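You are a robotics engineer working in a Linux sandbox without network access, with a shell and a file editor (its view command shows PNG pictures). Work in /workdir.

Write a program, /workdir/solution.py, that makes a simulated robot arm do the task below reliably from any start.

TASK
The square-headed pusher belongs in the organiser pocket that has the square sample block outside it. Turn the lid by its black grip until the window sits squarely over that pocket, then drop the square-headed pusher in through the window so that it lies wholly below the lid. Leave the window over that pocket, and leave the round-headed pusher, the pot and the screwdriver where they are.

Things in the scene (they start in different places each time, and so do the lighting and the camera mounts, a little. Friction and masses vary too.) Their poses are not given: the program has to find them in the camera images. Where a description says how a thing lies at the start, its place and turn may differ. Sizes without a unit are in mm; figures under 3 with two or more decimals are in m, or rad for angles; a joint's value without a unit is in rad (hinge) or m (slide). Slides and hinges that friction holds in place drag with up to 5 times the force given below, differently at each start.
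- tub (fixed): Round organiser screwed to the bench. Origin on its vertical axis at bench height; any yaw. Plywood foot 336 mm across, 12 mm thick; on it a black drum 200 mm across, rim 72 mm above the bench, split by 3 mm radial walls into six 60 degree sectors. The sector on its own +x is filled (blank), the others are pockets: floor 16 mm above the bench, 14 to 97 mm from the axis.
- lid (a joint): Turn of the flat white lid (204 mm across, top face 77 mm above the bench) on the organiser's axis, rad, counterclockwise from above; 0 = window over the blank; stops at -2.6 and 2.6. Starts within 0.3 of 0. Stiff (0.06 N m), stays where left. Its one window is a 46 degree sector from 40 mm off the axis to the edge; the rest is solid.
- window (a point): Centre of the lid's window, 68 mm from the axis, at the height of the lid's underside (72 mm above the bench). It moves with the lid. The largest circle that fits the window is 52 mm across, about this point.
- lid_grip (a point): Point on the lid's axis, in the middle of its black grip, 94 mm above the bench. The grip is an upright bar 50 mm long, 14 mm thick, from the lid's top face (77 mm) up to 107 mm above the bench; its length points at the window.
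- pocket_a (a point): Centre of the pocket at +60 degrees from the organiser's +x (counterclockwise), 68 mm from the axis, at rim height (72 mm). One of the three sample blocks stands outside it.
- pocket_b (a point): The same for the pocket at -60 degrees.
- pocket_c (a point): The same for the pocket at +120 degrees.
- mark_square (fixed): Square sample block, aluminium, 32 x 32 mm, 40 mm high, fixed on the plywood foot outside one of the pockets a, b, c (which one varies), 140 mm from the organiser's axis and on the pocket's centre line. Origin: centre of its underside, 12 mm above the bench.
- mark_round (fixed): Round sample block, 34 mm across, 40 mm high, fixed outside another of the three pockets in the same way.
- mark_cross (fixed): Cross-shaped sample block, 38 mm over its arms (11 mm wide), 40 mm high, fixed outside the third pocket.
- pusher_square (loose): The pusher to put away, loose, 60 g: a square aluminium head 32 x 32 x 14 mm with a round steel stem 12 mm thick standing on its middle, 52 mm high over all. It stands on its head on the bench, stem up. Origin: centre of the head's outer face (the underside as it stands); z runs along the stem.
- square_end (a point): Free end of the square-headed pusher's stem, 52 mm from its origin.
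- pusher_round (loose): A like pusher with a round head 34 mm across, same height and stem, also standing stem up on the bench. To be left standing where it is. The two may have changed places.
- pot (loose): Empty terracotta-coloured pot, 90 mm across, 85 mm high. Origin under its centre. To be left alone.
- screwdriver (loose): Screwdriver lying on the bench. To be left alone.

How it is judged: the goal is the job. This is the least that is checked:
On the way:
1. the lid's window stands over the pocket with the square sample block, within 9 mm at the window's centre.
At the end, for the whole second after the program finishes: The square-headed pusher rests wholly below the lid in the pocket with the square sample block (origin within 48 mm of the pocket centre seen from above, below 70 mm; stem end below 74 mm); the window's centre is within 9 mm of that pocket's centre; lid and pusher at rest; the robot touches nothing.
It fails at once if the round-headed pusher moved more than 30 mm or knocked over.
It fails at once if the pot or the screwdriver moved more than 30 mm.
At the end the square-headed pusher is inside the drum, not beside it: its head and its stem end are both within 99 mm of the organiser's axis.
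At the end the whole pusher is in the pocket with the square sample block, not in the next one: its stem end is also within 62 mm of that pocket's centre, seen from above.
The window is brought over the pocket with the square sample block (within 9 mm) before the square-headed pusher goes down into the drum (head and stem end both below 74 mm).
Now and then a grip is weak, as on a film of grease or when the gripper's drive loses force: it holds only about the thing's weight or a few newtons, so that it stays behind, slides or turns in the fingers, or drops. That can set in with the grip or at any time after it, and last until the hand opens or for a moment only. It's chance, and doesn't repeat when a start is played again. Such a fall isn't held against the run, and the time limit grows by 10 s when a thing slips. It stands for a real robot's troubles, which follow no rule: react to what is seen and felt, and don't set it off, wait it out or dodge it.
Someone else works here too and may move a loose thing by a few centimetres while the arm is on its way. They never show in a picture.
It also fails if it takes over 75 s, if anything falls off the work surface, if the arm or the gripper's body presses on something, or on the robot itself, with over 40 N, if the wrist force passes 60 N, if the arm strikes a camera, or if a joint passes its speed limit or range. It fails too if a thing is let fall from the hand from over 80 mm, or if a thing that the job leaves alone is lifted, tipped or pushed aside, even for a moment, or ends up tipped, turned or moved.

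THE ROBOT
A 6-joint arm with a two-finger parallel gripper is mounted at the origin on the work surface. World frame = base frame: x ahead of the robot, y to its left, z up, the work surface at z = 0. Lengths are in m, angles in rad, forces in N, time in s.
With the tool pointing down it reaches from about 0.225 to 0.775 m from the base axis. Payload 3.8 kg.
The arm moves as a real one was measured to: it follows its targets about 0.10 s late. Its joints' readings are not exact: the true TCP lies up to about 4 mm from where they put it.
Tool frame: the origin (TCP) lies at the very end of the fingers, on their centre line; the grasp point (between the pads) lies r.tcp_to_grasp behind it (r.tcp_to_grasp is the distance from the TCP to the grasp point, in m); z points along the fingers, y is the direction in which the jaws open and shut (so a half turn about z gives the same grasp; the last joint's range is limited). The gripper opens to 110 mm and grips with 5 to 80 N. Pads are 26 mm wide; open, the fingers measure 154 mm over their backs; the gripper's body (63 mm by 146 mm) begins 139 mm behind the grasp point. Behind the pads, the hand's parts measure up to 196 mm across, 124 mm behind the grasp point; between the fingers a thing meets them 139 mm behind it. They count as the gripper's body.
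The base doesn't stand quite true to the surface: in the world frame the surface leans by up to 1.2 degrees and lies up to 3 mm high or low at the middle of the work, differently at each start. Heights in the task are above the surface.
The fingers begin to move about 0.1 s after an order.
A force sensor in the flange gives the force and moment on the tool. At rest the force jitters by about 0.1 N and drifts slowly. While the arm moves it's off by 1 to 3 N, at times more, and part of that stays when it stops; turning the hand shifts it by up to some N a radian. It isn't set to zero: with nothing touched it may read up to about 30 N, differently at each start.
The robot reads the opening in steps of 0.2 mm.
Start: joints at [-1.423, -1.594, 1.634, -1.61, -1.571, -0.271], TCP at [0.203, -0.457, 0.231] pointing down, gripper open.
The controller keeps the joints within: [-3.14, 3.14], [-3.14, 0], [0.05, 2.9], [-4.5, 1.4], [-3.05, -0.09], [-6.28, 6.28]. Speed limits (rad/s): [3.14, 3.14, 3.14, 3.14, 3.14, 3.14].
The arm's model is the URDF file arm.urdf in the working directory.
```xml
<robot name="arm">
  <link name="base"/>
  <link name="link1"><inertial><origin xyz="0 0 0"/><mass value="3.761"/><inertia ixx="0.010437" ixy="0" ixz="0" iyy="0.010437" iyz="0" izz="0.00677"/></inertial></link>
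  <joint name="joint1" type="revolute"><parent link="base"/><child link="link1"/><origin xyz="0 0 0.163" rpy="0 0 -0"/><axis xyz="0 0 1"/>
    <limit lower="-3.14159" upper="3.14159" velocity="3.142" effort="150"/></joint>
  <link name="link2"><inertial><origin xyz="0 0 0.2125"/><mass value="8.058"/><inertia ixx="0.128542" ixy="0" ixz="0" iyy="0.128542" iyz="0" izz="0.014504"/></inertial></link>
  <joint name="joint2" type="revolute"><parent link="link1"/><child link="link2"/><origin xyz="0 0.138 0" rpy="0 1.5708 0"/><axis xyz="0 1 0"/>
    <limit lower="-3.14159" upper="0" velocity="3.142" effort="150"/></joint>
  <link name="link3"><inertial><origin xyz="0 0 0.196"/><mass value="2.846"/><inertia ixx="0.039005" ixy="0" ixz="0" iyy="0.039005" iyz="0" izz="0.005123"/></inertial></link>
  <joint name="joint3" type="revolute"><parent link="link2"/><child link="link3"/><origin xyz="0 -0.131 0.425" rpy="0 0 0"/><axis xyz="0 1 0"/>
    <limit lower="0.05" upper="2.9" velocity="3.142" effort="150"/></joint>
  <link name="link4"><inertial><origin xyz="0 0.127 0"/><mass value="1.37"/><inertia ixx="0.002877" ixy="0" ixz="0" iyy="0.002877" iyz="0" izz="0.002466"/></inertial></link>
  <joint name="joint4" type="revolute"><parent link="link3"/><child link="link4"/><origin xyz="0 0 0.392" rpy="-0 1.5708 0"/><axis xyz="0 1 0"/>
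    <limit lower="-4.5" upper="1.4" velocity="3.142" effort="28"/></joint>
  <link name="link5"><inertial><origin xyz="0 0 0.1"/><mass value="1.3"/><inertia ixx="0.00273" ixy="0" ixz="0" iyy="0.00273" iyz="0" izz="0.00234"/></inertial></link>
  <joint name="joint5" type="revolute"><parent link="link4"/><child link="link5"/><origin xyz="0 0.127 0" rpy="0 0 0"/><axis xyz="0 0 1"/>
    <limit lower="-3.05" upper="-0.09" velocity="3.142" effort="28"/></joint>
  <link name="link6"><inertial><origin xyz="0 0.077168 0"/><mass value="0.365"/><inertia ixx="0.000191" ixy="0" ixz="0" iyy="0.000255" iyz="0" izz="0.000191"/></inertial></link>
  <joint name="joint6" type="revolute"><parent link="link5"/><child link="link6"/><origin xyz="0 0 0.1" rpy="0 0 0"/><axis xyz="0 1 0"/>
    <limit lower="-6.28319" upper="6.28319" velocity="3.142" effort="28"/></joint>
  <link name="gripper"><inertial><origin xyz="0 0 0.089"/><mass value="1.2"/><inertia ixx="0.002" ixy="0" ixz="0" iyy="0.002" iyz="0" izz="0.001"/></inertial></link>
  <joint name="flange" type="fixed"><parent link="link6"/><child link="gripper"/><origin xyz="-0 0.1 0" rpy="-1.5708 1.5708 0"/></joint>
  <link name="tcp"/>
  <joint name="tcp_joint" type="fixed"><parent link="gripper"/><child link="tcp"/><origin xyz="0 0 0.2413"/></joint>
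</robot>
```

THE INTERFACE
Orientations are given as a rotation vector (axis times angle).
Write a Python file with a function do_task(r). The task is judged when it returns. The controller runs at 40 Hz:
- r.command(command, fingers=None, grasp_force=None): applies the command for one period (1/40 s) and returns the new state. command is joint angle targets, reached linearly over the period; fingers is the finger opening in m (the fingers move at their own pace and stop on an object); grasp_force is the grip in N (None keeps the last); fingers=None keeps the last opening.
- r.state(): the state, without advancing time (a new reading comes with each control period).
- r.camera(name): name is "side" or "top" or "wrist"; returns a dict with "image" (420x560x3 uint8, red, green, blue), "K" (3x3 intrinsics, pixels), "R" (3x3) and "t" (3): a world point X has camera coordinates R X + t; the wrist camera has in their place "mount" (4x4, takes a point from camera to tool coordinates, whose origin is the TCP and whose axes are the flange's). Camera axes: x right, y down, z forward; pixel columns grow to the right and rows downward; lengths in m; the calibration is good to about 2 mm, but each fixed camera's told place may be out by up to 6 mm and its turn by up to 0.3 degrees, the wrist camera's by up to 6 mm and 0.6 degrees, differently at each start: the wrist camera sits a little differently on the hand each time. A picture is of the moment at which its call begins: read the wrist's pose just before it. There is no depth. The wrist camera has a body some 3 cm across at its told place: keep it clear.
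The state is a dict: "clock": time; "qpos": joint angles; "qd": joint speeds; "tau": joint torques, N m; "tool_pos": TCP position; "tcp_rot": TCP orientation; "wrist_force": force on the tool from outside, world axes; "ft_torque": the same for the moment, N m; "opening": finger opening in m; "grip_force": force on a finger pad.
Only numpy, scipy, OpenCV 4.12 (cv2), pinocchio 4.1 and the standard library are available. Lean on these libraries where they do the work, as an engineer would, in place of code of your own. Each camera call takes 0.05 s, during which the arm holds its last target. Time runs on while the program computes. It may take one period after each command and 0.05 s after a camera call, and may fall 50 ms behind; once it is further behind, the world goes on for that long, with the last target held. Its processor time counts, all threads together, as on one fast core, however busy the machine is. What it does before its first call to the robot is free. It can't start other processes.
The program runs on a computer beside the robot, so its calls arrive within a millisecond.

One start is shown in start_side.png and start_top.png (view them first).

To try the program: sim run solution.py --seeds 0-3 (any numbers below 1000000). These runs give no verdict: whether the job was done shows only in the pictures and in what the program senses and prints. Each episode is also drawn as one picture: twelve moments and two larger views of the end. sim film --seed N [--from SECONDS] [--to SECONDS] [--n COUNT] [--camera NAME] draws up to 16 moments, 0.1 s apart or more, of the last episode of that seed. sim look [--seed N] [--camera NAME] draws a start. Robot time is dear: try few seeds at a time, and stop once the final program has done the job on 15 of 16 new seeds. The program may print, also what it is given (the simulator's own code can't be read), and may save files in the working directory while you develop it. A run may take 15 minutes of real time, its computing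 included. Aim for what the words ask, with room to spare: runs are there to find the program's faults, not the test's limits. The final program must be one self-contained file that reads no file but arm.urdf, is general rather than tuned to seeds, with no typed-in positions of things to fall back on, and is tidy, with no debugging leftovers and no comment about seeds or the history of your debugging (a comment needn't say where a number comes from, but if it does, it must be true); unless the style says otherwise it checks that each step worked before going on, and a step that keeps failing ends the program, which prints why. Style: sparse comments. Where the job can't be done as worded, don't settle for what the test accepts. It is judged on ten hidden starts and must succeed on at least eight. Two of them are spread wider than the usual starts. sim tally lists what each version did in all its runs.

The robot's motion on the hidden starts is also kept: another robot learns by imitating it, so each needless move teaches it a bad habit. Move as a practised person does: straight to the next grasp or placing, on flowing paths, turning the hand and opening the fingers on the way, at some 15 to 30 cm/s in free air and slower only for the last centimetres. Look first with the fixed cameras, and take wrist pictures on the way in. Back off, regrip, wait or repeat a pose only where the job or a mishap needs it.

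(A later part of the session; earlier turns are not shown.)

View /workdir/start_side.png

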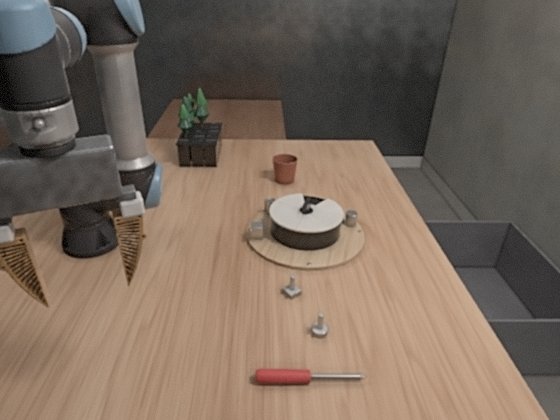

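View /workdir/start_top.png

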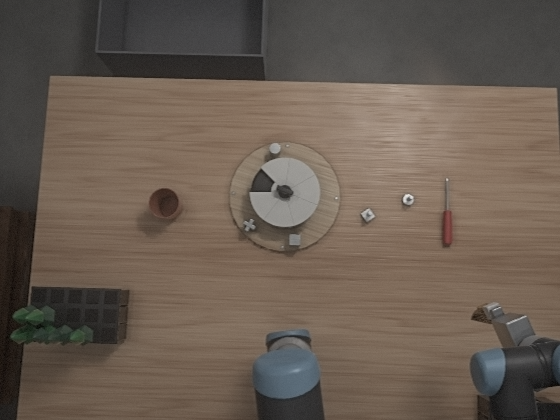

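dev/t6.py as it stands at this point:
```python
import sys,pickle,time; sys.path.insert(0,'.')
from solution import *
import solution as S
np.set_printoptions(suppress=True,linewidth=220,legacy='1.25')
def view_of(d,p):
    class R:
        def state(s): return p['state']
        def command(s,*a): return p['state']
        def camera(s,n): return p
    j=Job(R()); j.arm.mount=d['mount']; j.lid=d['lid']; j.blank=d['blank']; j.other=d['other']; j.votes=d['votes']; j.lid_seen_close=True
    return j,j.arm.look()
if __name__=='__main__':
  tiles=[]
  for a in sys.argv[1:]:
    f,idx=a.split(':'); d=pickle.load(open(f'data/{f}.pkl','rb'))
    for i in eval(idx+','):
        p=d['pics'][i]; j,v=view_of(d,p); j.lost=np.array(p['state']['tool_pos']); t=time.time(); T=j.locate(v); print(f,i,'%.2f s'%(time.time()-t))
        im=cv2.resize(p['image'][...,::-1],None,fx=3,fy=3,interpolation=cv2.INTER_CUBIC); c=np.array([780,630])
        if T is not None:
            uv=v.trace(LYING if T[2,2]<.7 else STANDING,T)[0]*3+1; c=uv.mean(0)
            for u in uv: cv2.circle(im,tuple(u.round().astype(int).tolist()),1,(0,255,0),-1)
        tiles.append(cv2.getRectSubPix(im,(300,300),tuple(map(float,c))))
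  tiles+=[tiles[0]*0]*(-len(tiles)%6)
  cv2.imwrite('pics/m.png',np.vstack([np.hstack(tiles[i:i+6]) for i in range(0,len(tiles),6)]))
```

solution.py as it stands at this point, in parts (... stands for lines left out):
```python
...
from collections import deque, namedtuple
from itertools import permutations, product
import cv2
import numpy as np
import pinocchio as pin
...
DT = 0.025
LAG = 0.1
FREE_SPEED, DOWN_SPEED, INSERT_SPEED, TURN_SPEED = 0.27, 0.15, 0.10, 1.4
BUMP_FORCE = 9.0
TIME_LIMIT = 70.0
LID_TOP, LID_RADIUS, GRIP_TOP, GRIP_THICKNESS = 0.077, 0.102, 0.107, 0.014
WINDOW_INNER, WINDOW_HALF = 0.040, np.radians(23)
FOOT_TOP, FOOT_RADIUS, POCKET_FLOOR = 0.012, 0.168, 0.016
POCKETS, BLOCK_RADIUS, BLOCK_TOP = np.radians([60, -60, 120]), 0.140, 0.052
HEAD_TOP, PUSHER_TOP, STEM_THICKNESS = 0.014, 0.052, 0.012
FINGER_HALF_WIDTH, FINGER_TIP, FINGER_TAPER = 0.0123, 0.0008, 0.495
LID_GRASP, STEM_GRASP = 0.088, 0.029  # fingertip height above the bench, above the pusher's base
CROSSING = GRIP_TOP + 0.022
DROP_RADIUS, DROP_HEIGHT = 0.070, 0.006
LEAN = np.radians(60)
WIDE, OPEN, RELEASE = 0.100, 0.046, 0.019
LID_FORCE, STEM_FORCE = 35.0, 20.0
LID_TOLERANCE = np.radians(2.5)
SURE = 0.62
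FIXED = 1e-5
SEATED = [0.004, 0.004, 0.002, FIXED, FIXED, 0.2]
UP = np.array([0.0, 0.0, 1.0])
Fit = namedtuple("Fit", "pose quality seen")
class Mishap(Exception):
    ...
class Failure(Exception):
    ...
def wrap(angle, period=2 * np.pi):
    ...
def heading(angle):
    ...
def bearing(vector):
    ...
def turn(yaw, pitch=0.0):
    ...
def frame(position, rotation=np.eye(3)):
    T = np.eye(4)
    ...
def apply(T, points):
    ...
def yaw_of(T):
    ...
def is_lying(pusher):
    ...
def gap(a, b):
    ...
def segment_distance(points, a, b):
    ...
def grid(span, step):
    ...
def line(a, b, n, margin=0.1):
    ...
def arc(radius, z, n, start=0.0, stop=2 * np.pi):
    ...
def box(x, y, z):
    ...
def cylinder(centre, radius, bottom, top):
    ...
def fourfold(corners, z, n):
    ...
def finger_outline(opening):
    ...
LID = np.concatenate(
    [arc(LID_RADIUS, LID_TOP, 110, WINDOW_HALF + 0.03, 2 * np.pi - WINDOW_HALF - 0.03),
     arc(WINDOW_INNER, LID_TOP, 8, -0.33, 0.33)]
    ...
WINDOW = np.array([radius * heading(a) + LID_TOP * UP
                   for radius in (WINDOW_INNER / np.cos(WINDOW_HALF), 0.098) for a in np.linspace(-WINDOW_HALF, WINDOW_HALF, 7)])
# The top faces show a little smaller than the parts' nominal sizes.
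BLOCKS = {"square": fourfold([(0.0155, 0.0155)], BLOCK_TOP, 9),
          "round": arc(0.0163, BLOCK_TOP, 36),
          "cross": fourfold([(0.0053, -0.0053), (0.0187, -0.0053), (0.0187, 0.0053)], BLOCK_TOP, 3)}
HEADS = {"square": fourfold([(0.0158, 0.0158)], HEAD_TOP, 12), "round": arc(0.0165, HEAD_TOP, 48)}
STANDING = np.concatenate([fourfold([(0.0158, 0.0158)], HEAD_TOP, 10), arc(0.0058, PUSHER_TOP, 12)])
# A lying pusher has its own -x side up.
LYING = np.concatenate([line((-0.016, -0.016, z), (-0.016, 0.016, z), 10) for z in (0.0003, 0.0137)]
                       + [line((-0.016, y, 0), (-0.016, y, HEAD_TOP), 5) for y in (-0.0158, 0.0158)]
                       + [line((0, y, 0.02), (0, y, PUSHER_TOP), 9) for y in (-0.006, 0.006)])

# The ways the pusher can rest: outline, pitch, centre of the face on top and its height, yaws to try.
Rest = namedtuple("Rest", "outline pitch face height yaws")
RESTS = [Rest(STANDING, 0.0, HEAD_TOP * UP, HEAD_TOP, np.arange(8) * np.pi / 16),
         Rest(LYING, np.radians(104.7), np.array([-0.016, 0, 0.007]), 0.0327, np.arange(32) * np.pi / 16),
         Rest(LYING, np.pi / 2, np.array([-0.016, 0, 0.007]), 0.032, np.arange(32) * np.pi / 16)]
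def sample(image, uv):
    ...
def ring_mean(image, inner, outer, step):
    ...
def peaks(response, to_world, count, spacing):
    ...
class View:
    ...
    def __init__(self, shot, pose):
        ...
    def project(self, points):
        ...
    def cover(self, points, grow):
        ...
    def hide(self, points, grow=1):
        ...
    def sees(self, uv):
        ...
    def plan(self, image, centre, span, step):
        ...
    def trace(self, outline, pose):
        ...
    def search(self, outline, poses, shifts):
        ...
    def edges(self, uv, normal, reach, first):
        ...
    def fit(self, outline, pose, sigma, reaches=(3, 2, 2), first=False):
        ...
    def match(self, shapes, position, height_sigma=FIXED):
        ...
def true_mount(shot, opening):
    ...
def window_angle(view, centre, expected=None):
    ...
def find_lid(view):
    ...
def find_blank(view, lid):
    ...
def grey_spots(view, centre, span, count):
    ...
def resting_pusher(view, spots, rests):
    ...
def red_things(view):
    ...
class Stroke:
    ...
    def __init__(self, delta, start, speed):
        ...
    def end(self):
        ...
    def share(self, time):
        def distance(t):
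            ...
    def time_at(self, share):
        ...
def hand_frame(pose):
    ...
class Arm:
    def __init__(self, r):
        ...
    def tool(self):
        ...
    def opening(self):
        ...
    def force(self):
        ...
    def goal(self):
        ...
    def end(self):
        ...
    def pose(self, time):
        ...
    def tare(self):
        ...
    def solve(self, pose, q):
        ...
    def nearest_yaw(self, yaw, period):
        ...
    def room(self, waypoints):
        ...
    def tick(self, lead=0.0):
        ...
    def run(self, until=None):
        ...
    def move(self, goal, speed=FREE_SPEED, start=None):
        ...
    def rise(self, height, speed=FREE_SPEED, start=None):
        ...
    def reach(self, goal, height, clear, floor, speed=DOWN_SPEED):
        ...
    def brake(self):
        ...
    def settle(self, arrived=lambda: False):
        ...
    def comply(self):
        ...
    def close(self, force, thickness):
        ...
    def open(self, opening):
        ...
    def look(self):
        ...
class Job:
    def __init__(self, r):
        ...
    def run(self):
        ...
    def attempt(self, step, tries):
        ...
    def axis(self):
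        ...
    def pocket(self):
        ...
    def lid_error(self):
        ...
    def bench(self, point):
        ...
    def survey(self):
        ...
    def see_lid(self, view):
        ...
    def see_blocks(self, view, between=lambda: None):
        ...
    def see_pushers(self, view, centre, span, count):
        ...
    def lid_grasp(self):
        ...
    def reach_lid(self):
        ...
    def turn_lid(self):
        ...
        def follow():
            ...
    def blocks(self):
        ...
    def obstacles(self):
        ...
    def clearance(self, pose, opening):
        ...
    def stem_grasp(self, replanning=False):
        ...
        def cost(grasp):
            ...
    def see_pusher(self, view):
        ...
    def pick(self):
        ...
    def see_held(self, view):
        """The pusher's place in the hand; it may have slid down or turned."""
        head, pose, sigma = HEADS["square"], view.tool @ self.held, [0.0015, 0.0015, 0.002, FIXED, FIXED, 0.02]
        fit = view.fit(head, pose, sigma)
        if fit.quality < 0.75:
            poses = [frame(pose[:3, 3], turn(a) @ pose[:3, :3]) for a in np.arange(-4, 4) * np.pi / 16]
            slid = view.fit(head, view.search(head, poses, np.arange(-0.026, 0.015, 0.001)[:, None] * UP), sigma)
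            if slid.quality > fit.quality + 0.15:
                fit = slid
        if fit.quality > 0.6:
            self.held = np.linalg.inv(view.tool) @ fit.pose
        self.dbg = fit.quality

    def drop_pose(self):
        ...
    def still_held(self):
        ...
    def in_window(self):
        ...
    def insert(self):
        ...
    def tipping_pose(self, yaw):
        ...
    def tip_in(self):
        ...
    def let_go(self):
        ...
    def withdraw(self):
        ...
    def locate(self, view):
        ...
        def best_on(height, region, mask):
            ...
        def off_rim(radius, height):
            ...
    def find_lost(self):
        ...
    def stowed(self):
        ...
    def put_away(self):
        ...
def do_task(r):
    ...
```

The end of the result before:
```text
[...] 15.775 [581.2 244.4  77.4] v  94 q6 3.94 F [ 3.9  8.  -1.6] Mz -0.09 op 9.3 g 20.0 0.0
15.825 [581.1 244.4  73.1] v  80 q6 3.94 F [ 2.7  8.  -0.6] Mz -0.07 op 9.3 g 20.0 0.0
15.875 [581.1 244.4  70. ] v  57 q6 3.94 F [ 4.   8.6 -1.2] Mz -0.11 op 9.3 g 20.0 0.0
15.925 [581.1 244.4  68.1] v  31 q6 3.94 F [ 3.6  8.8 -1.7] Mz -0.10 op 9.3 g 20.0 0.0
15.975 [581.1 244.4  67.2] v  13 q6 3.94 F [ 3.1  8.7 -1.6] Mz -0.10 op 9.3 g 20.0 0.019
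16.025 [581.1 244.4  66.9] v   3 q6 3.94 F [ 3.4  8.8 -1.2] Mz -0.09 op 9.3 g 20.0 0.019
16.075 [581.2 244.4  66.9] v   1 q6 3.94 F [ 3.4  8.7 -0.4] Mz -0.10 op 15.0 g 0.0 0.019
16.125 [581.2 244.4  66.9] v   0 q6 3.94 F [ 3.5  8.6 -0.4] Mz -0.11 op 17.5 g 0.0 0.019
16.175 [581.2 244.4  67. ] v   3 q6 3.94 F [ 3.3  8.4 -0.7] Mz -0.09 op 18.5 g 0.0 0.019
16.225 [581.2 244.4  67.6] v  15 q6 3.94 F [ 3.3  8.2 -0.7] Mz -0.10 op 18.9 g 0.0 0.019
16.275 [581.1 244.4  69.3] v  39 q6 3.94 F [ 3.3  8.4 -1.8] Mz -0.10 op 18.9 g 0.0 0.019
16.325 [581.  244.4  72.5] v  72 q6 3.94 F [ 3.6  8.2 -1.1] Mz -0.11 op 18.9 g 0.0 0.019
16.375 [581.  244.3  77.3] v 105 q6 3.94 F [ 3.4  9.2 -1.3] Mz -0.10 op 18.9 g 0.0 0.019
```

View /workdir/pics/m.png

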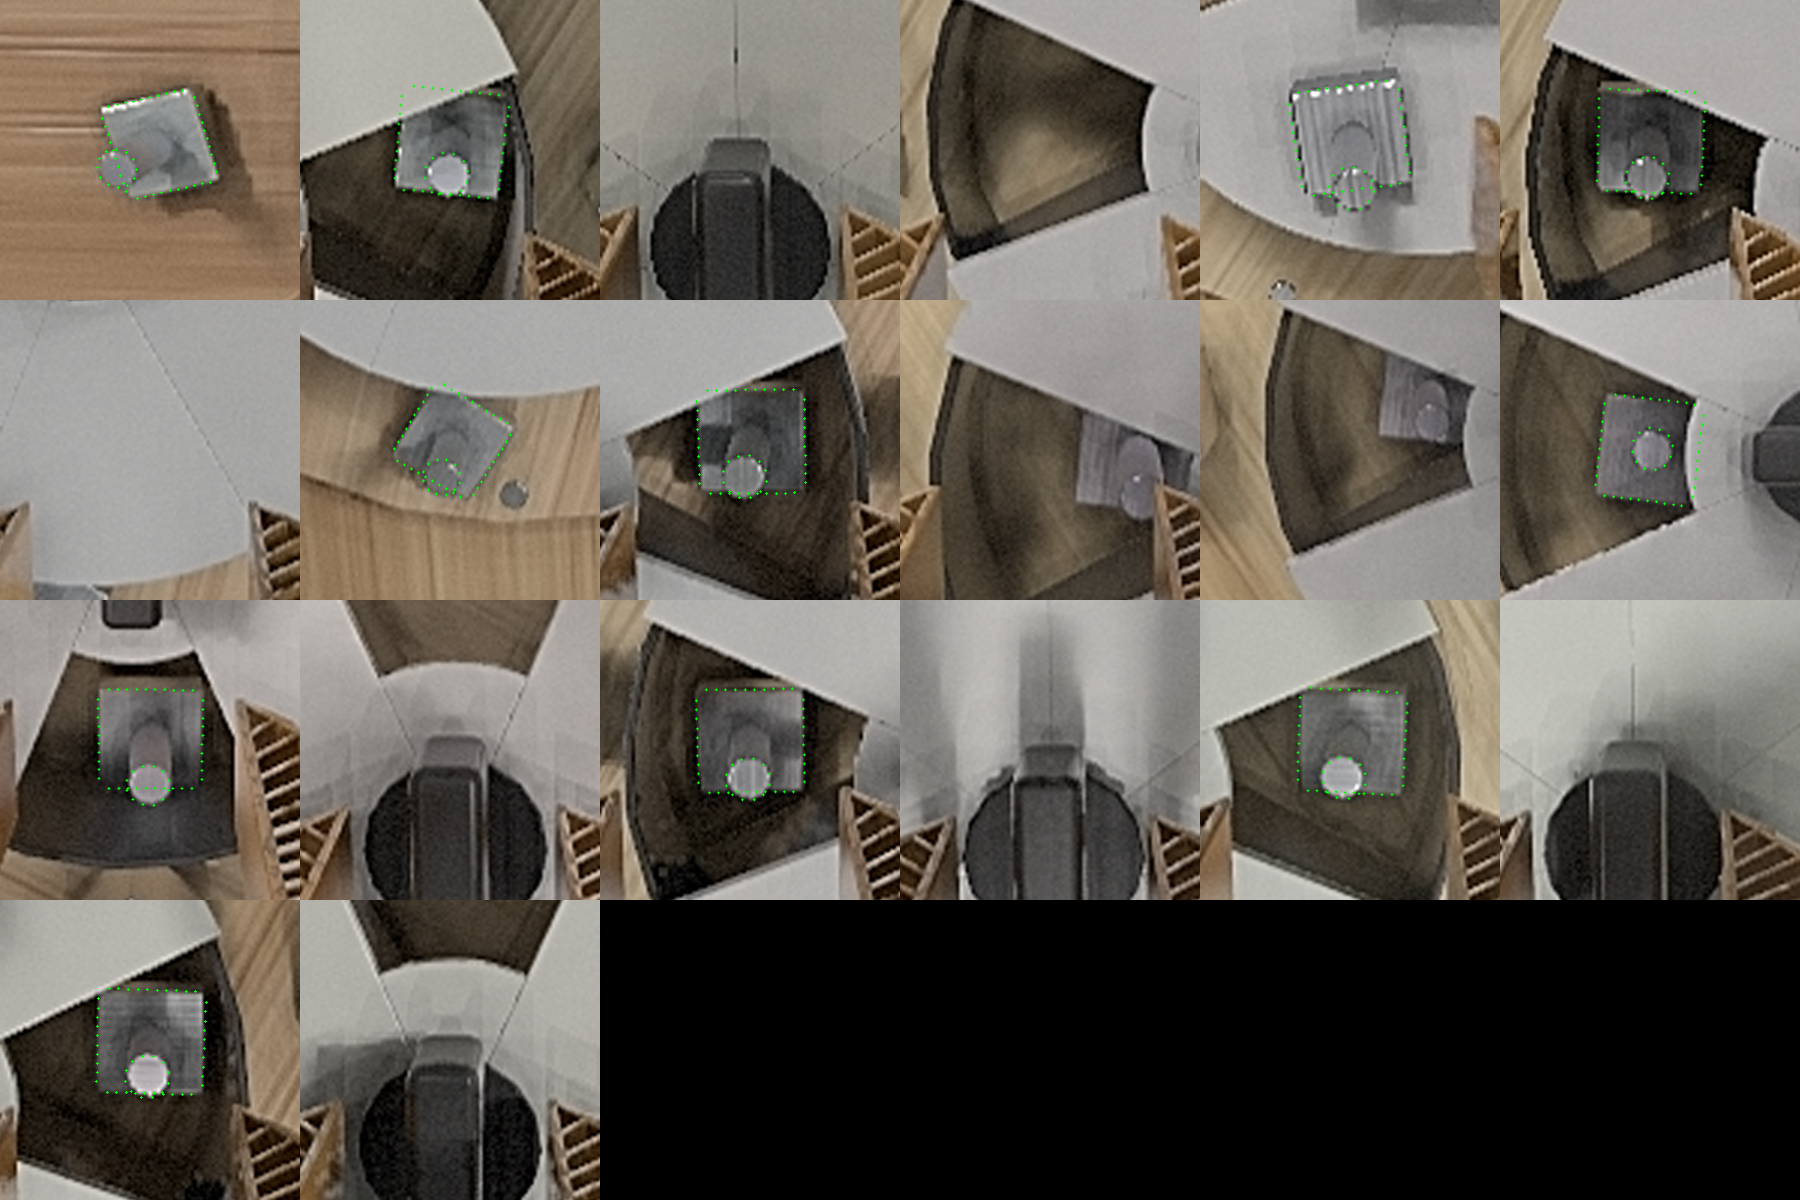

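```bash
cd /workdir; cat > dev/t8.py <<'E'
import sys,glob; sys.path.insert(0,'dev'); from t6 import *
tiles=[]
for f in sorted(glob.glob('data/run_*')):
    d=pickle.load(open(f,'rb'))
    for i,p in enumerate(d['pics']):
        if p['name']=='wrist' and .008<p['state']['opening']<.011 and d['held'] is None and 'tip' not in f and abs(pin.exp3(p['state']['tcp_rot'])[2,2])>.95:
            j,v=view_of(d,p); j.held=frame([0,0,.029],np.diag([1.,-1,-1])); j.see_held(v); print(f,i,(j.held[:3,3]*1000).round(1),round(np.degrees(wrap(yaw_of(j.held),np.pi/2)),1),j.dbg)
            im=cv2.resize(p['image'][...,::-1],None,fx=4,fy=4,interpolation=cv2.INTER_CUBIC)
            uv=v.trace(HEADS['square'],v.tool@j.held)[0]
            for u in uv[v.sees(uv[None])[0]]*4+1.5: cv2.circle(im,tuple(u.round().astype(int).tolist()),1,(0,255,0),-1)
            tiles.append(cv2.getRectSubPix(im,(300,340),tuple(map(float,v.project(v.tool[:3,3])*4-[0,30]))))
tiles+=[tiles[0]*0]*(-len(tiles)%6)
cv2.imwrite('pics/m.png',np.vstack([np.hstack(tiles[i:i+6]) for i in range(0,len(tiles),6)]))
E
python3 dev/t8.py
```

View /workdir/pics/m.png

```text
data/run_0.02141.pkl 11 [ 1.4 -0.4 28.2] 0.6 0.812670958044828
data/run_0.02141.pkl 12 [ 0.6  0.7 28.8] 0.2 0.7230717512121613
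data/run_0.03442.pkl 8 [-0.4 -0.5 29.7] 0.4 0.7268807682441917
data/run_0.03442.pkl 13 [ 0.7 -0.1 28. ] 0.4 0.8366896996530413
data/run_0.03442.pkl 14 [-0.6 -0.1 28.8] 0.5 0.8655856832098404
data/run_0.05081.pkl 13 [ 0.1 -0.1 28.3] -0.4 0.8213859057526642
data/run_0.05081.pkl 14 [ 0.8 -0.2 28.8] 0.1 0.6494846373569179
data/run_0.05517.pkl 7 [ 0.3 -0.5 29.2] -0.4 0.7693467319505809
data/run_0.05517.pkl 8 [ 1.  -0.2 29.1] -0.1 0.8341156460866368
data/run_0.05527.pkl 8 [ 0.7  0.  28.6] -0.0 0.9334277294936865
data/run_0.05527.pkl 9 [ 0.6  0.3 29.4] -0.4 0.696486031359937
```

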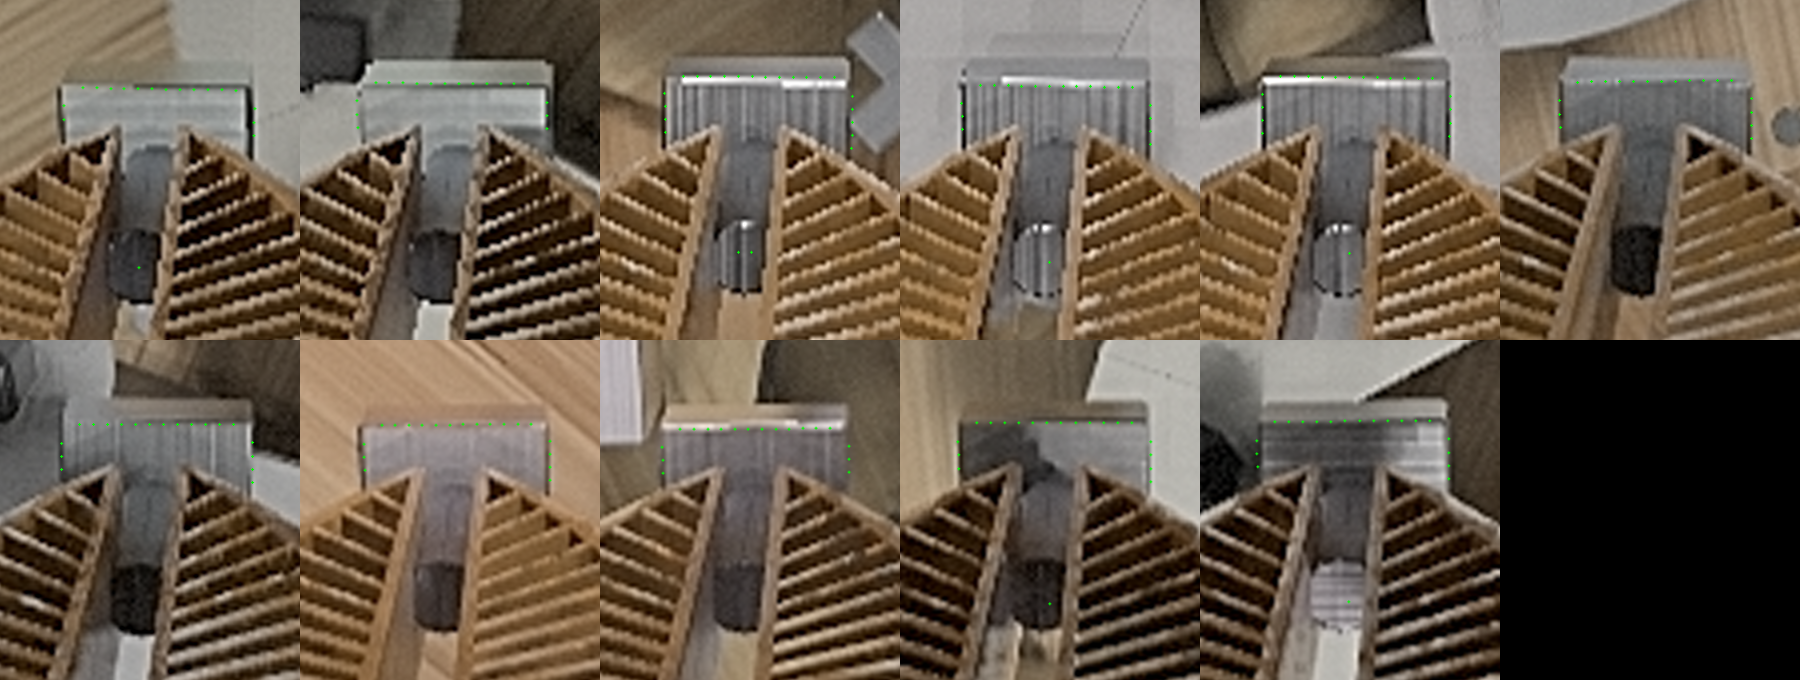

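```bash
cd /workdir; python3 - <<'E'
s=open('solution.py').read()
def rep(a,b):
    global s
    assert s.count(a)==1,a
    s=s.replace(a,b)
def between(a,b,new):
    global s
    i=s.index(a); j=s.index(b,i); s=s[:i]+new+s[j:]
rep("# A lying pusher has","""# A held pusher has its own -x side towards the wrist camera; the stem's end shows between the fingers.
HELD = np.concatenate([line((-0.0158, -0.016, z), (-0.0158, 0.016, z), n) for z, n in ((HEAD_TOP, 10), (0, 7))]
                      + [line((-0.016, y, HEAD_TOP), (0.004, y, HEAD_TOP), 7) for y in (-0.0158, 0.0158)]
                      + [arc(0.0058, PUSHER_TOP, 6, a - 0.6, a + 0.6) for a in (0, np.pi)])
# A lying pusher has""")
between("        head, pose, sigma = HEADS","        if fit.quality > 0.6:\n            self.held",'''        view.clear |= view.cover(apply(view.tool, box((-0.012, 0.012), (-0.003, 0.003), (-0.035, 0))), 1)
        pose, sigma = view.tool @ self.held, [0.0015, 0.0015, 0.002, FIXED, FIXED, 0.02]
        yaw = yaw_of(view.tool)
        fit = view.fit(HELD, frame(pose[:3, 3], turn(yaw + wrap(yaw_of(pose) - yaw, np.pi / 2))), sigma)
        if fit.quality < 0.7:
            poses = [frame(pose[:3, 3], turn(yaw + a)) for a in np.arange(-4, 5) * np.pi / 16]
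            slid = view.fit(HELD, view.search(HELD, poses, np.arange(-0.026, 0.015, 0.001)[:, None] * UP), sigma)
            if slid.quality > fit.quality + 0.15:
                fit = slid
''')
rep("        if fit.quality > 0.6:\n            self.held","        if fit.quality > 0.55:\n            self.held")
open('solution.py','w').write(s)
s=open('dev/t8.py').read()
s=s.replace("HEADS['square']","HELD").replace("j.see_held(v); print","j.see_held(v); h=j.held; q=j.dbg; o=[]\n            for z in (.017,.04): j.held=frame([0,0,z],np.diag([1.,-1,-1])); j.see_held(v); o.append((round(j.held[2,3]*1000),round(j.dbg,2)))\n            j.held=h; j.dbg=(round(q,2),o); print")
open('dev/t8.py','w').write(s)
E
python3 dev/t8.py
```

```bash
cd /workdir; sed -n '/^# Motion/,$p' solution.py
```

```text
data/run_0.02141.pkl 11 [ 1.3 -0.3 28.4] 0.8 (0.69, [(26, 0.66), (27, 0.67)])
data/run_0.02141.pkl 12 [ 0.4  0.8 27.3] 0.3 (0.65, [(25, 0.68), (25, 0.68)])
data/run_0.03442.pkl 8 [-0.3 -0.6 28.8] 0.2 (0.77, [(29, 0.77), (29, 0.78)])
data/run_0.03442.pkl 13 [-0.  -0.3 28.1] -0.5 (0.72, [(25, 0.6), (28, 0.73)])
data/run_0.03442.pkl 14 [-0.6 -0.2 27.1] 0.1 (0.72, [(27, 0.72), (27, 0.72)])
data/run_0.05081.pkl 13 [-0.  -0.2 28.1] 0.0 (0.66, [(27, 0.68), (40, 0.56)])
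data/run_0.05081.pkl 14 [ 0.4 -0.2 28.9] 0.3 (0.61, [(28, 0.6), (40, 0.51)])
data/run_0.05517.pkl 7 [ 0.3 -0.4 28.6] -0.2 (0.62, [(28, 0.59), (39, 0.58)])
data/run_0.05517.pkl 8 [ 0.8 -0.2 29.4] -0.2 (0.67, [(27, 0.64), (27, 0.64)])
data/run_0.05527.pkl 8 [ 0.8  0.1 30.7] 0.1 (0.61, [(29, 0.57), (29, 0.57)])
data/run_0.05527.pkl 9 [ 0.7  0.2 29.8] -0.6 (0.7, [(29, 0.69), (40, 0.54)])
```

```text
# Motion

class Stroke:
    """A smooth displacement of (x, y, z, yaw, tilt). Strokes add up, so overlapping ones blend."""

    def __init__(self, delta, start, speed):
        length, angle = np.linalg.norm(delta[:3]), np.hypot(delta[3], 1.7 * delta[4])
        self.delta, self.start = delta, start
        self.ramp = np.clip(np.sqrt(1.5 * min(max(length, 0.15 * angle), 0.45 * speed)), 0.12, 0.42)
        self.cruise = max(length / speed, angle / TURN_SPEED, self.ramp)

    @property
    def end(self):
        return self.start + self.cruise + self.ramp

    def share(self, time):
        def distance(t):
            u = np.clip(t / self.ramp, 0, 1)
            return self.ramp * (u ** 3 - u ** 4 / 2) + np.maximum(t - self.ramp, 0)
        return (distance(time - self.start) - distance(time - self.start - self.cruise)) / self.cruise

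    def time_at(self, share):
        times = np.linspace(self.start, self.end, 60)
        return np.interp(share, self.share(times), times)


def hand_frame(pose):
    return frame(pose[:3], turn(pose[3], pose[4]) * [1, -1, -1])


class Arm:
    def __init__(self, r):
        self.r = r
        self.model = pin.buildModelFromUrdf("arm.urdf")
        self.data, self.tcp = self.model.createData(), self.model.getFrameId("tcp")
        self.state = r.state()
        self.q = np.array(self.state["qpos"])
        self.base = np.r_[self.state["tool_pos"], yaw_of(self.tool), 0.0]
        self.strokes, self.time = [], 0.0
        self.fingers = self.grip = self.mount = None
        self.forces = deque([self.state["wrist_force"]], 10)
        self.zero = self.forces[0]
        self.watches = []

    @property
    def tool(self):
        return frame(self.state["tool_pos"], pin.exp3(np.asarray(self.state["tcp_rot"])))

    @property
    def opening(self):
        return self.state["opening"]

    @property
    def force(self):
        return np.mean(list(self.forces)[-2:], 0) - self.zero

    @property
    def goal(self):
        return self.base + sum(s.delta for s in self.strokes)

    @property
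    def end(self):
        return max([s.end for s in self.strokes], default=self.time)

    def pose(self, time):
        return self.base + sum(s.delta * s.share(time) for s in self.strokes)

    def tare(self):
        self.zero = np.mean(self.forces, 0)

    def solve(self, pose, q):
        target = hand_frame(pose)
        for _ in range(3):
            J = pin.computeFrameJacobian(self.model, self.data, q, self.tcp, pin.LOCAL_WORLD_ALIGNED)
            now = pin.updateFramePlacement(self.model, self.data, self.tcp)
            error = np.r_[target[:3, 3] - now.translation, pin.log3(target[:3, :3] @ now.rotation.T)]
            q = q + J.T @ np.linalg.solve(J @ J.T + 1e-6 * np.eye(6), error)
        return q

    def nearest_yaw(self, yaw, period):
        """The equivalent yaw closest to the hand's that the last joint can reach."""
        change = wrap(yaw - self.goal[3], period)
        last_joint = self.q[5] - (self.goal[3] + change - self.pose(self.time)[3])
        return self.goal[3] + change + (np.sign(last_joint) * period if abs(last_joint) > 5.3 else 0.0)

    def room(self, waypoints):
        """The arm's least room from itself and from things on the bench along a path; negative if out of reach."""
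        q, least = self.q, np.inf
        hand = np.r_[box((-0.035, 0, 0.035), (-0.075, 0, 0.075), (-0.14, -0.2, -0.24)), [1.15 * self.mount[:3, 3]]]
        for a, b in zip([self.pose(self.time)] + waypoints, waypoints):
            for pose in np.linspace(a, b, 12):
                q = self.solve(pose, q)
                pin.framesForwardKinematics(self.model, self.data, q)
                margin = np.minimum(q - self.model.lowerPositionLimit, self.model.upperPositionLimit - q)
                if np.linalg.norm(self.data.oMf[self.tcp].translation - pose[:3]) > 1e-3 or margin.min() < 0.35:
                    return -1.0
            _, shoulder, elbow, *wrist = (joint.translation.copy() for joint in list(self.data.oMi)[1:])
            parts = apply(hand_frame(b), hand)
            upper_end = self.data.oMi[2].act(0.425 * UP)
            least = min(least, min(joint[2] for joint in wrist) - 0.14,
                        segment_distance(parts, elbow, wrist[0]) - 0.05,
                        segment_distance(parts, wrist[0], wrist[1]) - 0.05,
                        segment_distance(np.r_[parts, wrist], shoulder, upper_end) - 0.12,
                        segment_distance(np.r_[parts, wrist], 0 * UP, 0.22 * UP) - 0.14)
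        return least

    def tick(self, lead=0.0):
        if self.state["clock"] > TIME_LIMIT:
            raise Failure("out of time")
        self.time += DT
        step = self.solve(self.pose(self.time + lead), self.q) - self.q
        self.q = self.q + step / max(1, abs(step).max() / (4.0 * DT))
        if (self.q < self.model.lowerPositionLimit).any() or (self.q > self.model.upperPositionLimit).any():
            raise Failure("a joint would leave its range")
        self.state = self.r.command(self.q, self.fingers, self.grip)
        self.forces.append(self.state["wrist_force"])
        for watch in self.watches:
            watch()

    def run(self, until=None):
        until = self.end if until is None else until
        while self.time < until:
            self.tick()
        self.base = self.base + sum(s.delta for s in self.strokes if s.end <= self.time)
        self.strokes = [s for s in self.strokes if s.end > self.time]

    def move(self, goal, speed=FREE_SPEED, start=None):
        self.strokes.append(Stroke(goal - self.goal, self.time if start is None else start, speed))
        return self.strokes[-1]

    def rise(self, height, speed=FREE_SPEED, start=None):
        return self.move(np.r_[self.goal[:2], height, self.goal[3:]], speed, start)

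    def reach(self, goal, height, clear, floor, speed=DOWN_SPEED):
        """Go up, across at height and down to goal, moving sideways only above clear and then above floor.

        Returns the time at which the sideways part ends."""
        start = self.time
        if self.goal[2] < height:
            self.rise(height)
        while self.pose(start)[2] < clear and start < self.end:
            start += DT
        across = self.move(np.r_[goal[:2], height, goal[3:]], start=start)
        down = self.move(goal, speed, 0.0)
        down.start = max(across.end - down.time_at((height - floor) / max(height - goal[2], 1e-6)), start)
        return across.end

    def brake(self):
        now = self.pose(self.time)
        velocity = (now - self.pose(self.time - DT)) / DT
        stroke = Stroke(np.zeros(5), self.time, FREE_SPEED)
        stroke.delta, stroke.start = velocity * stroke.cruise, self.time - stroke.cruise
        self.base, self.strokes = now - stroke.delta / 2, [stroke]

    def settle(self, arrived=lambda: False):
        """Finish the motion under way, stopping at a touch; that is a mishap unless the hand has arrived."""
        self.tare()
        while self.time < self.end:
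            self.tick()
            if np.linalg.norm(self.force) > BUMP_FORCE:
                self.base, self.strokes = np.r_[self.state["tool_pos"], self.pose(self.time - LAG)[3:]], []
                if not arrived():
                    raise Mishap("the hand bumped into something")
        self.watches = []

    def comply(self):
        force = self.force[:2]
        self.base[:2] += 3e-4 * DT * force * max(1 - 3.0 / (np.linalg.norm(force) + 1e-9), 0)

    def close(self, force, thickness):
        """Grip, and tell whether something about that thick is between the pads, which give a little."""
        self.fingers, self.grip = 0.0, force
        openings, deadline = deque(maxlen=3), self.time + 1.0
        self.run(self.time + 0.15)
        while self.time < deadline and (len(openings) < 3 or np.ptp(openings) > 3e-4):
            self.tick()
            openings.append(self.opening)
        return -0.006 < self.opening - thickness < 0.002

    def open(self, opening):
        free, deadline = min(opening - 0.002, self.opening + 0.004), self.time + 0.8
        self.fingers = opening
        while self.time < deadline and self.opening < free:
            self.tick()

    def look(self):
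        # The target is held for two periods, so lead it by one to keep the motion even.
        self.tick(DT)
        tool, half = self.tool, self.opening / 2
        view = View(self.r.camera("wrist"), tool @ self.mount)
        self.time += 2 * DT
        view.tool = tool
        section = ((0, 0), (0.001, 0), (0.036, -0.066), (0.056, -0.14), (0, -0.14))
        for side in (1, -1):
            view.hide(apply(tool, np.array([(x, side * (half + y), z) for x in (-0.013, 0.013) for y, z in section])), 3)
        view.hide(apply(tool, box((-0.032, 0.032), (-0.073, 0.073), (-0.158,))))
        return view


# The job

class Job:
    def __init__(self, r):
        self.r, self.arm = r, Arm(r)
        self.lid = self.blank = self.pusher = self.other = self.held = self.lost = None
        self.votes = np.zeros((len(POCKETS), len(BLOCKS)))
        self.things = []
        self.lid_seen_close = False

    def run(self):
        self.attempt(self.survey, 3)
        self.attempt(self.turn_lid, 5)
        self.attempt(self.put_away, 7)
        if abs(self.lid_error) > 1.5 * LID_TOLERANCE:
            self.attempt(self.turn_lid, 3)
        self.arm.run()

    def attempt(self, step, tries):
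        for _ in range(tries):
            try:
                return step()
            except Mishap as mishap:
                reason = f"{step.__name__}: {mishap}"
                print(f"{self.arm.state['clock']:.1f} s, {reason}")
                self.arm.watches = []
                self.arm.brake()
        raise Failure(reason)

    @property
    def axis(self):
        return apply(self.lid, LID_TOP * UP) - LID_TOP * UP

    @property
    def pocket(self):
        order = max(permutations(range(3)), key=lambda order: self.votes[order, range(3)].sum())
        return self.blank + POCKETS[order[0]]

    @property
    def lid_error(self):
        return wrap(self.pocket - yaw_of(self.lid))

    def bench(self, point):
        return self.lid[2, 3] - (point[:2].T - self.lid[:2, 3]) @ self.lid[:2, 2]

    def survey(self):
        shot = self.r.camera("top")
        view = View(shot, np.linalg.inv(frame(shot["t"], shot["R"])))
        self.lid = find_lid(view)
        self.blank = find_blank(view, self.lid)
        self.see_blocks(view)
        self.things = red_things(view)
        self.see_pushers(view, np.array([0.45, 0.0]), 0.55, 8)
        if self.pusher is None:
            raise Mishap("the square-headed pusher was not found")
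        self.arm.mount = true_mount(self.r.camera("wrist"), self.arm.opening)

    def see_lid(self, view):
        doubt, lean = (0.006, 0.004) if self.lid_seen_close else (0.024, 0.01)
        change = wrap(window_angle(view, self.axis, yaw_of(self.lid)) - yaw_of(self.lid))
        poses = [frame(self.lid[:3, 3], turn(a) @ self.lid[:3, :3]) for a in (0, change)]
        pose = view.search(LID[::3], poses, grid(doubt, 0.002))
        fit = view.fit(LID, pose, [0.005, 0.005, 0.005, lean, lean, 0.05], (6, 4, 2, 2))
        if fit.quality < 0.7 or fit.seen < 0.4:
            return False
        if not self.lid_seen_close:
            # The top camera is off by about as much for everything it saw.
            shift = fit.pose[:3, 3] - self.lid[:3, 3]
            for pose in filter(lambda pose: pose is not None, (self.pusher, self.other)):
                pose[:3, 3] += shift
            self.things = [(centre + shift, radius, top) for centre, radius, top in self.things]
        self.lid, self.lid_seen_close = fit.pose, True
        return True

    def see_blocks(self, view, between=lambda: None):
        errors = []
        for i, angle in enumerate(self.blank + POCKETS):
            between()
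            spot = self.axis + BLOCK_RADIUS * heading(angle)
            spot[2] = self.bench(spot)
            fits = list(view.match(BLOCKS, spot).values())
            best = max(fits, key=lambda fit: fit.quality)
            if best.seen > 0.55 and best.quality > 0.6:
                self.votes[i] += [fit.quality * best.seen for fit in fits]
                errors.append(wrap(bearing(best.pose[:3, 3] - self.axis) - angle))
        if errors:
            self.blank += np.median(errors)

    def see_pushers(self, view, centre, span, count):
        view.hide(cylinder(self.axis, 0.163, 0, BLOCK_TOP))
        heads = []
        for spot in grey_spots(view, np.r_[centre[:2], self.bench(centre) + HEAD_TOP], span, count):
            if 0.25 < np.hypot(*spot[:2]) < 0.85:
                square, circle = view.match(HEADS, np.r_[spot[:2], self.bench(spot)], 0.002).values()
                if square.seen > 0.6 and max(square.quality, circle.quality) > 0.65:
                    heads.append((square, circle))
        heads = sorted(heads, key=lambda fits: max(fit.quality for fit in fits))[-2:]
        heads.sort(key=lambda fits: fits[0].quality - fits[1].quality)
        found = len(heads) == 2 or (len(heads) == 1 and heads[0][0].quality > heads[0][1].quality)
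        if found:
            self.pusher = heads.pop()[0].pose
        if heads:
            other = heads[0][1].pose
            if self.other is not None and self.pusher is not None and gap(other[:, 3], self.pusher[:, 3]) < 0.02:
                self.pusher = self.other
            self.other = other
        return found

    def lid_grasp(self):
        return np.r_[self.axis + LID_GRASP * UP, self.arm.nearest_yaw(yaw_of(self.lid), np.pi), 0.0]

    def reach_lid(self):
        arm, top = self.arm, self.axis[2] + GRIP_TOP
        if gap(arm.goal, self.axis) < 0.01 and arm.goal[2] < top + 0.03:
            arm.open(OPEN)
            arm.run(max(arm.end, arm.time + LAG))
            if not self.see_lid(arm.look()):
                raise Mishap("the lid is not where it was")
            arm.move(self.lid_grasp(), DOWN_SPEED)
        else:
            above = arm.reach(self.lid_grasp(), top + 0.045, top + 0.01, top + 0.02)
            for time in (above - 0.65, above - 0.15):
                arm.run(time)
                view = arm.look()
                found = self.see_lid(view)
                if found:
                    arm.move(self.lid_grasp(), start=max(arm.time, above - 0.5))
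                    self.see_blocks(view, arm.tick)
            if not found:
                raise Mishap("the lid was not seen from the wrist")
            arm.fingers = 0.034
        arm.settle()

    def turn_lid(self):
        arm = self.arm
        self.reach_lid()
        arm.watches = [arm.comply]
        if not arm.close(LID_FORCE, GRIP_THICKNESS):
            raise Mishap("the lid's grip is not between the fingers")
        start, lid = arm.goal[3], self.lid

        def follow():
            turned = arm.pose(arm.time - LAG)[3] - start
            self.lid = frame(lid[:3, 3], lid[:3, :3] @ turn(turned))
            if arm.opening > GRIP_THICKNESS + 0.004:
                raise Mishap("the lid's grip turned in the fingers")

        arm.move(arm.goal + [0, 0, 0, self.lid_error, 0])
        arm.watches.append(follow)
        arm.run(arm.end + DT)
        arm.watches = []
        arm.open(OPEN)
        arm.rise(self.axis[2] + CROSSING)
        arm.run(arm.time + 0.075)
        if not self.see_lid(arm.look()):
            raise Mishap("the lid was not seen after turning it")
        if abs(self.lid_error) > LID_TOLERANCE:
            raise Mishap(f"the window is {np.degrees(self.lid_error):.0f} degrees off the pocket")

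    def blocks(self):
        return [self.axis + BLOCK_RADIUS * heading(angle) for angle in self.blank + POCKETS]

    def obstacles(self):
        z = self.axis[2]
        found = [(self.axis, LID_RADIUS, z + LID_TOP), (self.axis, 0.026, z + GRIP_TOP)]
        found += [(block, 0.023, z + BLOCK_TOP) for block in self.blocks()]
        if self.other is not None:
            found.append((self.other[:3, 3], 0.008, self.other[2, 3] + PUSHER_TOP))
        return found + self.things

    def clearance(self, pose, opening):
        """Least sideways room between the fingers, pointing down, and the other things."""
        centres, radii, tops = map(np.array, zip(*self.obstacles()))
        depth = tops - pose[2]
        local = abs((centres - pose[:3]) @ turn(pose[3]))
        across = np.maximum(local[:, 0] - FINGER_HALF_WIDTH, 0)
        along = np.maximum(local[:, 1] - opening / 2 - FINGER_TIP - FINGER_TAPER * np.maximum(depth, 0), 0)
        return np.where(depth > 0, np.hypot(across, along) - radii, 1.0).min()

    def stem_grasp(self, replanning=False):
        """The hand's pose for gripping the stem, and the opening to go in with."""
        arm, pusher = self.arm, self.pusher
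        if is_lying(pusher):
            point = apply(pusher, 0.035 * UP)
            point[2] = max(point[2] - 0.009, apply(pusher, np.array([0.016, 0, HEAD_TOP]))[2] + 0.0035)
            square, period, skews = bearing(-pusher[:3, 2]), 2 * np.pi, (0, -0.25, 0.25)
        else:
            point = apply(pusher, STEM_GRASP * UP)
            square, period, skews = yaw_of(pusher), np.pi, np.arange(12) * np.pi / 12

        def cost(grasp):
            pose, opening = grasp
            turning = abs(pose[3] - arm.goal[3])
            if not replanning:
                turning += 0.9 * abs(wrap(self.pocket + np.pi / 2 - pose[3], np.pi))
            crowding = 600 * max(0.009 - self.clearance(pose, opening), 0) + 60 * (OPEN - opening)
            return turning + 8 * abs(wrap(pose[3] - square, np.pi / 2)) + crowding

        poses = [np.r_[point, arm.nearest_yaw(square + skew, period), 0.0] for skew in skews]
        best = min(product(poses, (OPEN, 0.034, 0.022)), key=cost)
        if self.clearance(*best) < 0:
            raise Failure("there is no room for the fingers round the pusher")
        return best

    def see_pusher(self, view):
        """Follow the pusher, wherever and however it rests."""
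        position, lying = self.pusher[:3, 3], is_lying(self.pusher)
        if not lying and gap(position, self.axis) > FOOT_RADIUS + 0.012:
            return self.see_pushers(view, position, 0.1, 2)
        outline = LYING if lying else STANDING
        poses = [frame(position, turn(a) @ self.pusher[:3, :3]) for a in (-0.15, 0, 0.15)]
        fit = view.fit(outline, view.search(outline, poses, grid(0.012, 0.0015)), SEATED)
        found = fit.seen > 0.6 and fit.quality > 0.55
        if found:
            self.pusher = fit.pose
        return found

    def pick(self):
        arm, z = self.arm, self.axis[2]
        goal, opening = self.stem_grasp()
        floor = max(goal[2], self.bench(goal) + STEM_GRASP) + 0.055
        if gap(goal, self.axis) < FOOT_RADIUS:
            floor = max(floor, z + GRIP_TOP + 0.008)
        height, clear = max(floor, arm.goal[2]), floor - 0.018
        if gap(arm.goal, goal) > 0.07 or gap(arm.goal, self.axis) < FOOT_RADIUS:
            height, clear = max(height, z + CROSSING), max(clear, z + GRIP_TOP + 0.004)
        arm.fingers = OPEN
        above = arm.reach(goal, height, clear, floor)
        found = False
        for lead, limit, needed in ((0.55, 0.07, True), (0.3, 0.04, False), (0.05, 0.011, True)):
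            if (found and not needed) or (lead > 0.1 and arm.time > above - lead):
                continue
            arm.run(above - lead)
            found = self.see_pusher(arm.look())
            if found:
                before, (goal, opening) = goal, self.stem_grasp(replanning=True)
                if gap(goal, before) > limit or abs(goal[3] - before[3]) > 15 * limit:
                    raise Mishap("the pusher has moved")
                arm.move(goal)
        if not found:
            self.lost = self.pusher[:3, 3]
            raise Mishap("the pusher is not where it was")
        arm.fingers = opening
        arm.settle(lambda: arm.tool[2, 3] < goal[2] + 0.005)
        if not arm.close(STEM_FORCE, STEM_THICKNESS):
            arm.open(opening)
            raise Mishap("the stem is not between the fingers")
        self.held = np.linalg.inv(arm.tool) @ self.pusher
        self.held[1, 3] = 0.0
        if is_lying(self.pusher):
            # Closing lines the stem up with the pads.
            self.held[:3, :3] = turn(np.pi - bearing(self.held[:, 2])) @ self.held[:3, :3]

    def see_held(self, view):
        """The pusher's place in the hand; it may have slid down or turned."""
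        view.clear |= view.cover(apply(view.tool, box((-0.012, 0.012), (-0.003, 0.003), (-0.035, 0))), 1)
        pose, sigma = view.tool @ self.held, [0.0015, 0.0015, 0.002, FIXED, FIXED, 0.02]
        yaw = yaw_of(view.tool)
        fit = view.fit(HELD, frame(pose[:3, 3], turn(yaw + wrap(yaw_of(pose) - yaw, np.pi / 2))), sigma)
        if fit.quality < 0.7:
            poses = [frame(pose[:3, 3], turn(yaw + a)) for a in np.arange(-4, 5) * np.pi / 16]
            slid = view.fit(HELD, view.search(HELD, poses, np.arange(-0.026, 0.015, 0.001)[:, None] * UP), sigma)
            if slid.quality > fit.quality + 0.15:
                fit = slid
        if fit.quality > 0.55:
            self.held = np.linalg.inv(view.tool) @ fit.pose
        self.dbg = fit.quality

    def drop_pose(self):
        """Jaws along the window's radius, where the wedge-shaped fingers have the most room."""
        window = yaw_of(self.lid)
        yaw = self.arm.nearest_yaw(window + np.pi / 2, np.pi)
        yaw += np.clip(wrap(window - yaw_of(hand_frame([0, 0, 0, yaw, 0]) @ self.held), np.pi / 2), -0.25, 0.25)
        base = apply(self.lid, np.array([DROP_RADIUS, 0, LID_TOP])) - (LID_TOP - POCKET_FLOOR - DROP_HEIGHT) * UP
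        return np.r_[base - (hand_frame([0, 0, 0, yaw, 0]) @ self.held)[:3, 3], yaw, 0.0]

    def still_held(self):
        if self.arm.opening < STEM_THICKNESS / 2:
            self.lost, self.held = (self.arm.tool @ self.held)[:3, 3], None
            raise Mishap("the pusher slipped out")

    def in_window(self):
        tip = self.arm.tool[:3, 3]
        return gap(tip, self.axis) < LID_RADIUS and tip[2] < self.axis[2] + LID_TOP + 0.008

    def insert(self):
        arm, goal = self.arm, self.drop_pose()
        z = self.axis[2] + self.held[2, 3]
        path = np.linspace(arm.goal[:2], goal[:2], 40) - self.axis[:2]
        height = z + (GRIP_TOP + 0.018 if np.hypot(*path.T).min() < 0.06 else LID_TOP + 0.03)
        clear = z + BLOCK_TOP + 0.008 if gap(arm.goal, self.axis) > FOOT_RADIUS else height - 0.012
        arm.watches = [self.still_held]
        above = arm.reach(goal, height, clear, z + LID_TOP + 0.015, INSERT_SPEED)
        for time in ([above - 0.75] if above - 0.75 > arm.time else []) + [above - 0.25]:
            arm.run(time)
            view = arm.look()
            self.see_held(view)
            self.see_lid(view)
            arm.move(self.drop_pose())
        arm.settle(self.in_window)
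        self.let_go()

    def tipping_pose(self, yaw):
        head = apply(hand_frame([0, 0, 0, yaw, LEAN]) @ self.held, HEAD_TOP / 2 * UP)
        window = apply(self.lid, np.array([DROP_RADIUS, 0, LID_TOP]))
        return np.r_[window[:2] - head[:2], window[2] + FINGER_HALF_WIDTH * np.sin(LEAN) + 0.008, yaw, LEAN]

    def tip_in(self):
        """For a pusher picked up lying: lean the hand until the head hangs down into the window."""
        arm, window, height = self.arm, yaw_of(self.lid), self.axis[2] + GRIP_TOP + 0.04
        arm.watches = [self.still_held]
        arm.run(arm.rise(height).start + 0.1)
        choices = []
        for angle in window + np.arange(12) * np.pi / 6:
            goal = self.tipping_pose(arm.nearest_yaw(angle, 2 * np.pi))
            over = np.r_[goal[:2], height, goal[3], arm.goal[4]]
            room = arm.room([arm.goal, over, goal])
            if room > 0.005:
                skew = abs(wrap(angle - window, np.pi / 2))
                choices.append((0.4 * abs(goal[3] - arm.goal[3]) + 2 * skew + 100 * max(0.035 - room, 0), over))
            arm.tick()
        if not choices:
            raise Failure("the hand can't lean over the window")
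        over = min(choices, key=lambda choice: choice[0])[1]
        above = arm.reach(over, height, height - 0.025, height)
        arm.run(above - 0.4)
        self.see_lid(arm.look())
        goal = self.tipping_pose(over[3])
        lean = arm.move(np.r_[goal[:2], height, goal[3:]])
        arm.move(goal, INSERT_SPEED, max(lean.end - 0.2, above))
        arm.run(lean.end)
        arm.settle(lambda: arm.tool[2, 3] < goal[2] + 0.006)
        self.let_go()

    def let_go(self):
        arm = self.arm
        self.lost, self.held = (arm.tool @ self.held)[:3, 3], None
        arm.open(RELEASE)

    def withdraw(self):
        arm = self.arm
        arm.fingers = RELEASE
        height = max(arm.goal[2], self.axis[2] + CROSSING)
        lift = arm.move(np.r_[arm.goal[:2], height, arm.goal[3], 0.0], DOWN_SPEED)
        arm.run(lift.time_at(0.75))
        arm.fingers = OPEN
        arm.run()

    def locate(self, view):
        """Look for the pusher near where it left the hand: in the pocket, on the lid, the foot or the bench."""
        spots = self.lost + grid(0.13, 0.002)
        spots[:, 2] = self.bench(spots.T)
        local = (spots - self.axis) @ turn(yaw_of(self.lid))
        radius, angle = np.hypot(local[:, 0], local[:, 1]), abs(bearing(local.T))
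        window = (angle < WINDOW_HALF) & (radius > WINDOW_INNER) & (radius < LID_RADIUS - 0.01)

        def best_on(height, region, mask):
            view.clear = clear & mask
            return resting_pusher(view, spots[region] + height * UP, RESTS) if region.any() else Fit(None, 0.0, 0.0)

        def off_rim(radius, height):
            rim = apply(self.lid, arc(radius, height, 48)[:, 0])
            return 1 - view.cover(rim, 3) + view.cover(rim, -3)

        view.hide(apply(self.lid, box((-0.026, 0.026), (-0.008, 0.008), (LID_TOP, GRIP_TOP))), 2)
        view.hide(cylinder(self.axis, 0.019, LID_TOP, LID_TOP), 2)
        for block in self.blocks():
            view.hide(cylinder(block, 0.021, BLOCK_TOP, BLOCK_TOP))
        if self.other is not None:
            view.hide(cylinder(self.other[:3, 3], 0.017, HEAD_TOP, HEAD_TOP))
        clear, opening = view.clear, apply(self.lid, WINDOW)
        fits = [best_on(POCKET_FLOOR, window, view.cover(opening, -2))]
        if fits[0].quality < SURE:
            on_lid = off_rim(LID_RADIUS, LID_TOP) & (1 - view.cover(opening, 3))
            outside = off_rim(FOOT_RADIUS, FOOT_TOP) & (1 - view.cover(cylinder(self.axis, LID_RADIUS, FOOT_TOP, LID_TOP), 2))
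            fits += [best_on(LID_TOP, (radius < LID_RADIUS) & ~window, on_lid),
                     best_on(FOOT_TOP, (radius > LID_RADIUS) & (radius < FOOT_RADIUS), outside),
                     best_on(0.0, radius >= FOOT_RADIUS, outside)]
        print([(round(f.quality, 2), round(f.seen, 2), f.pose is not None and (f.pose[:3, 3].round(4), round(f.pose[2, 2], 2))) for f in fits])
        best = max(fits, key=lambda fit: fit.quality)
        return best.pose if best.quality > 0.55 else None

    def find_lost(self):
        arm = self.arm
        if self.in_window() or abs(arm.goal[4]) > 0.01:
            self.withdraw()
        else:
            arm.fingers = OPEN
            arm.run(max(arm.end, arm.time + 0.45))  # a fallen pusher rocks for a moment
        for offset in (None, 0.0, 0.08):
            if offset is not None:
                height = self.axis[2] + CROSSING + 0.04
                arm.reach(np.r_[self.lost[:2] + offset * heading(arm.goal[3])[:2], height, arm.goal[3], 0.0],
                          height, height - 0.03, height)
                arm.run(arm.end - 0.2)
                arm.fingers = WIDE
                arm.run()
            view = arm.look()
            self.see_lid(view)
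            pose = self.locate(view)
            if pose is not None:
                self.pusher, self.lost = pose, None
                return
        raise Failure("the pusher was not found again")

    def stowed(self):
        position = self.pusher[:3, 3]
        return gap(position, self.axis) < LID_RADIUS and position[2] < self.axis[2] + LID_TOP / 2

    def put_away(self):
        if self.lost is not None:
            self.find_lost()
        if not self.stowed():
            if self.held is None:
                self.pick()
            if is_lying(self.pusher):
                self.tip_in()
            else:
                self.insert()
            self.find_lost()
        if not self.stowed():
            raise Mishap("the pusher did not go into the pocket")


def do_task(r):
    try:
        Job(r).run()
        print("done: the pusher is in its pocket")
    except Failure as failure:
        print(f"gave up: {failure}")
```

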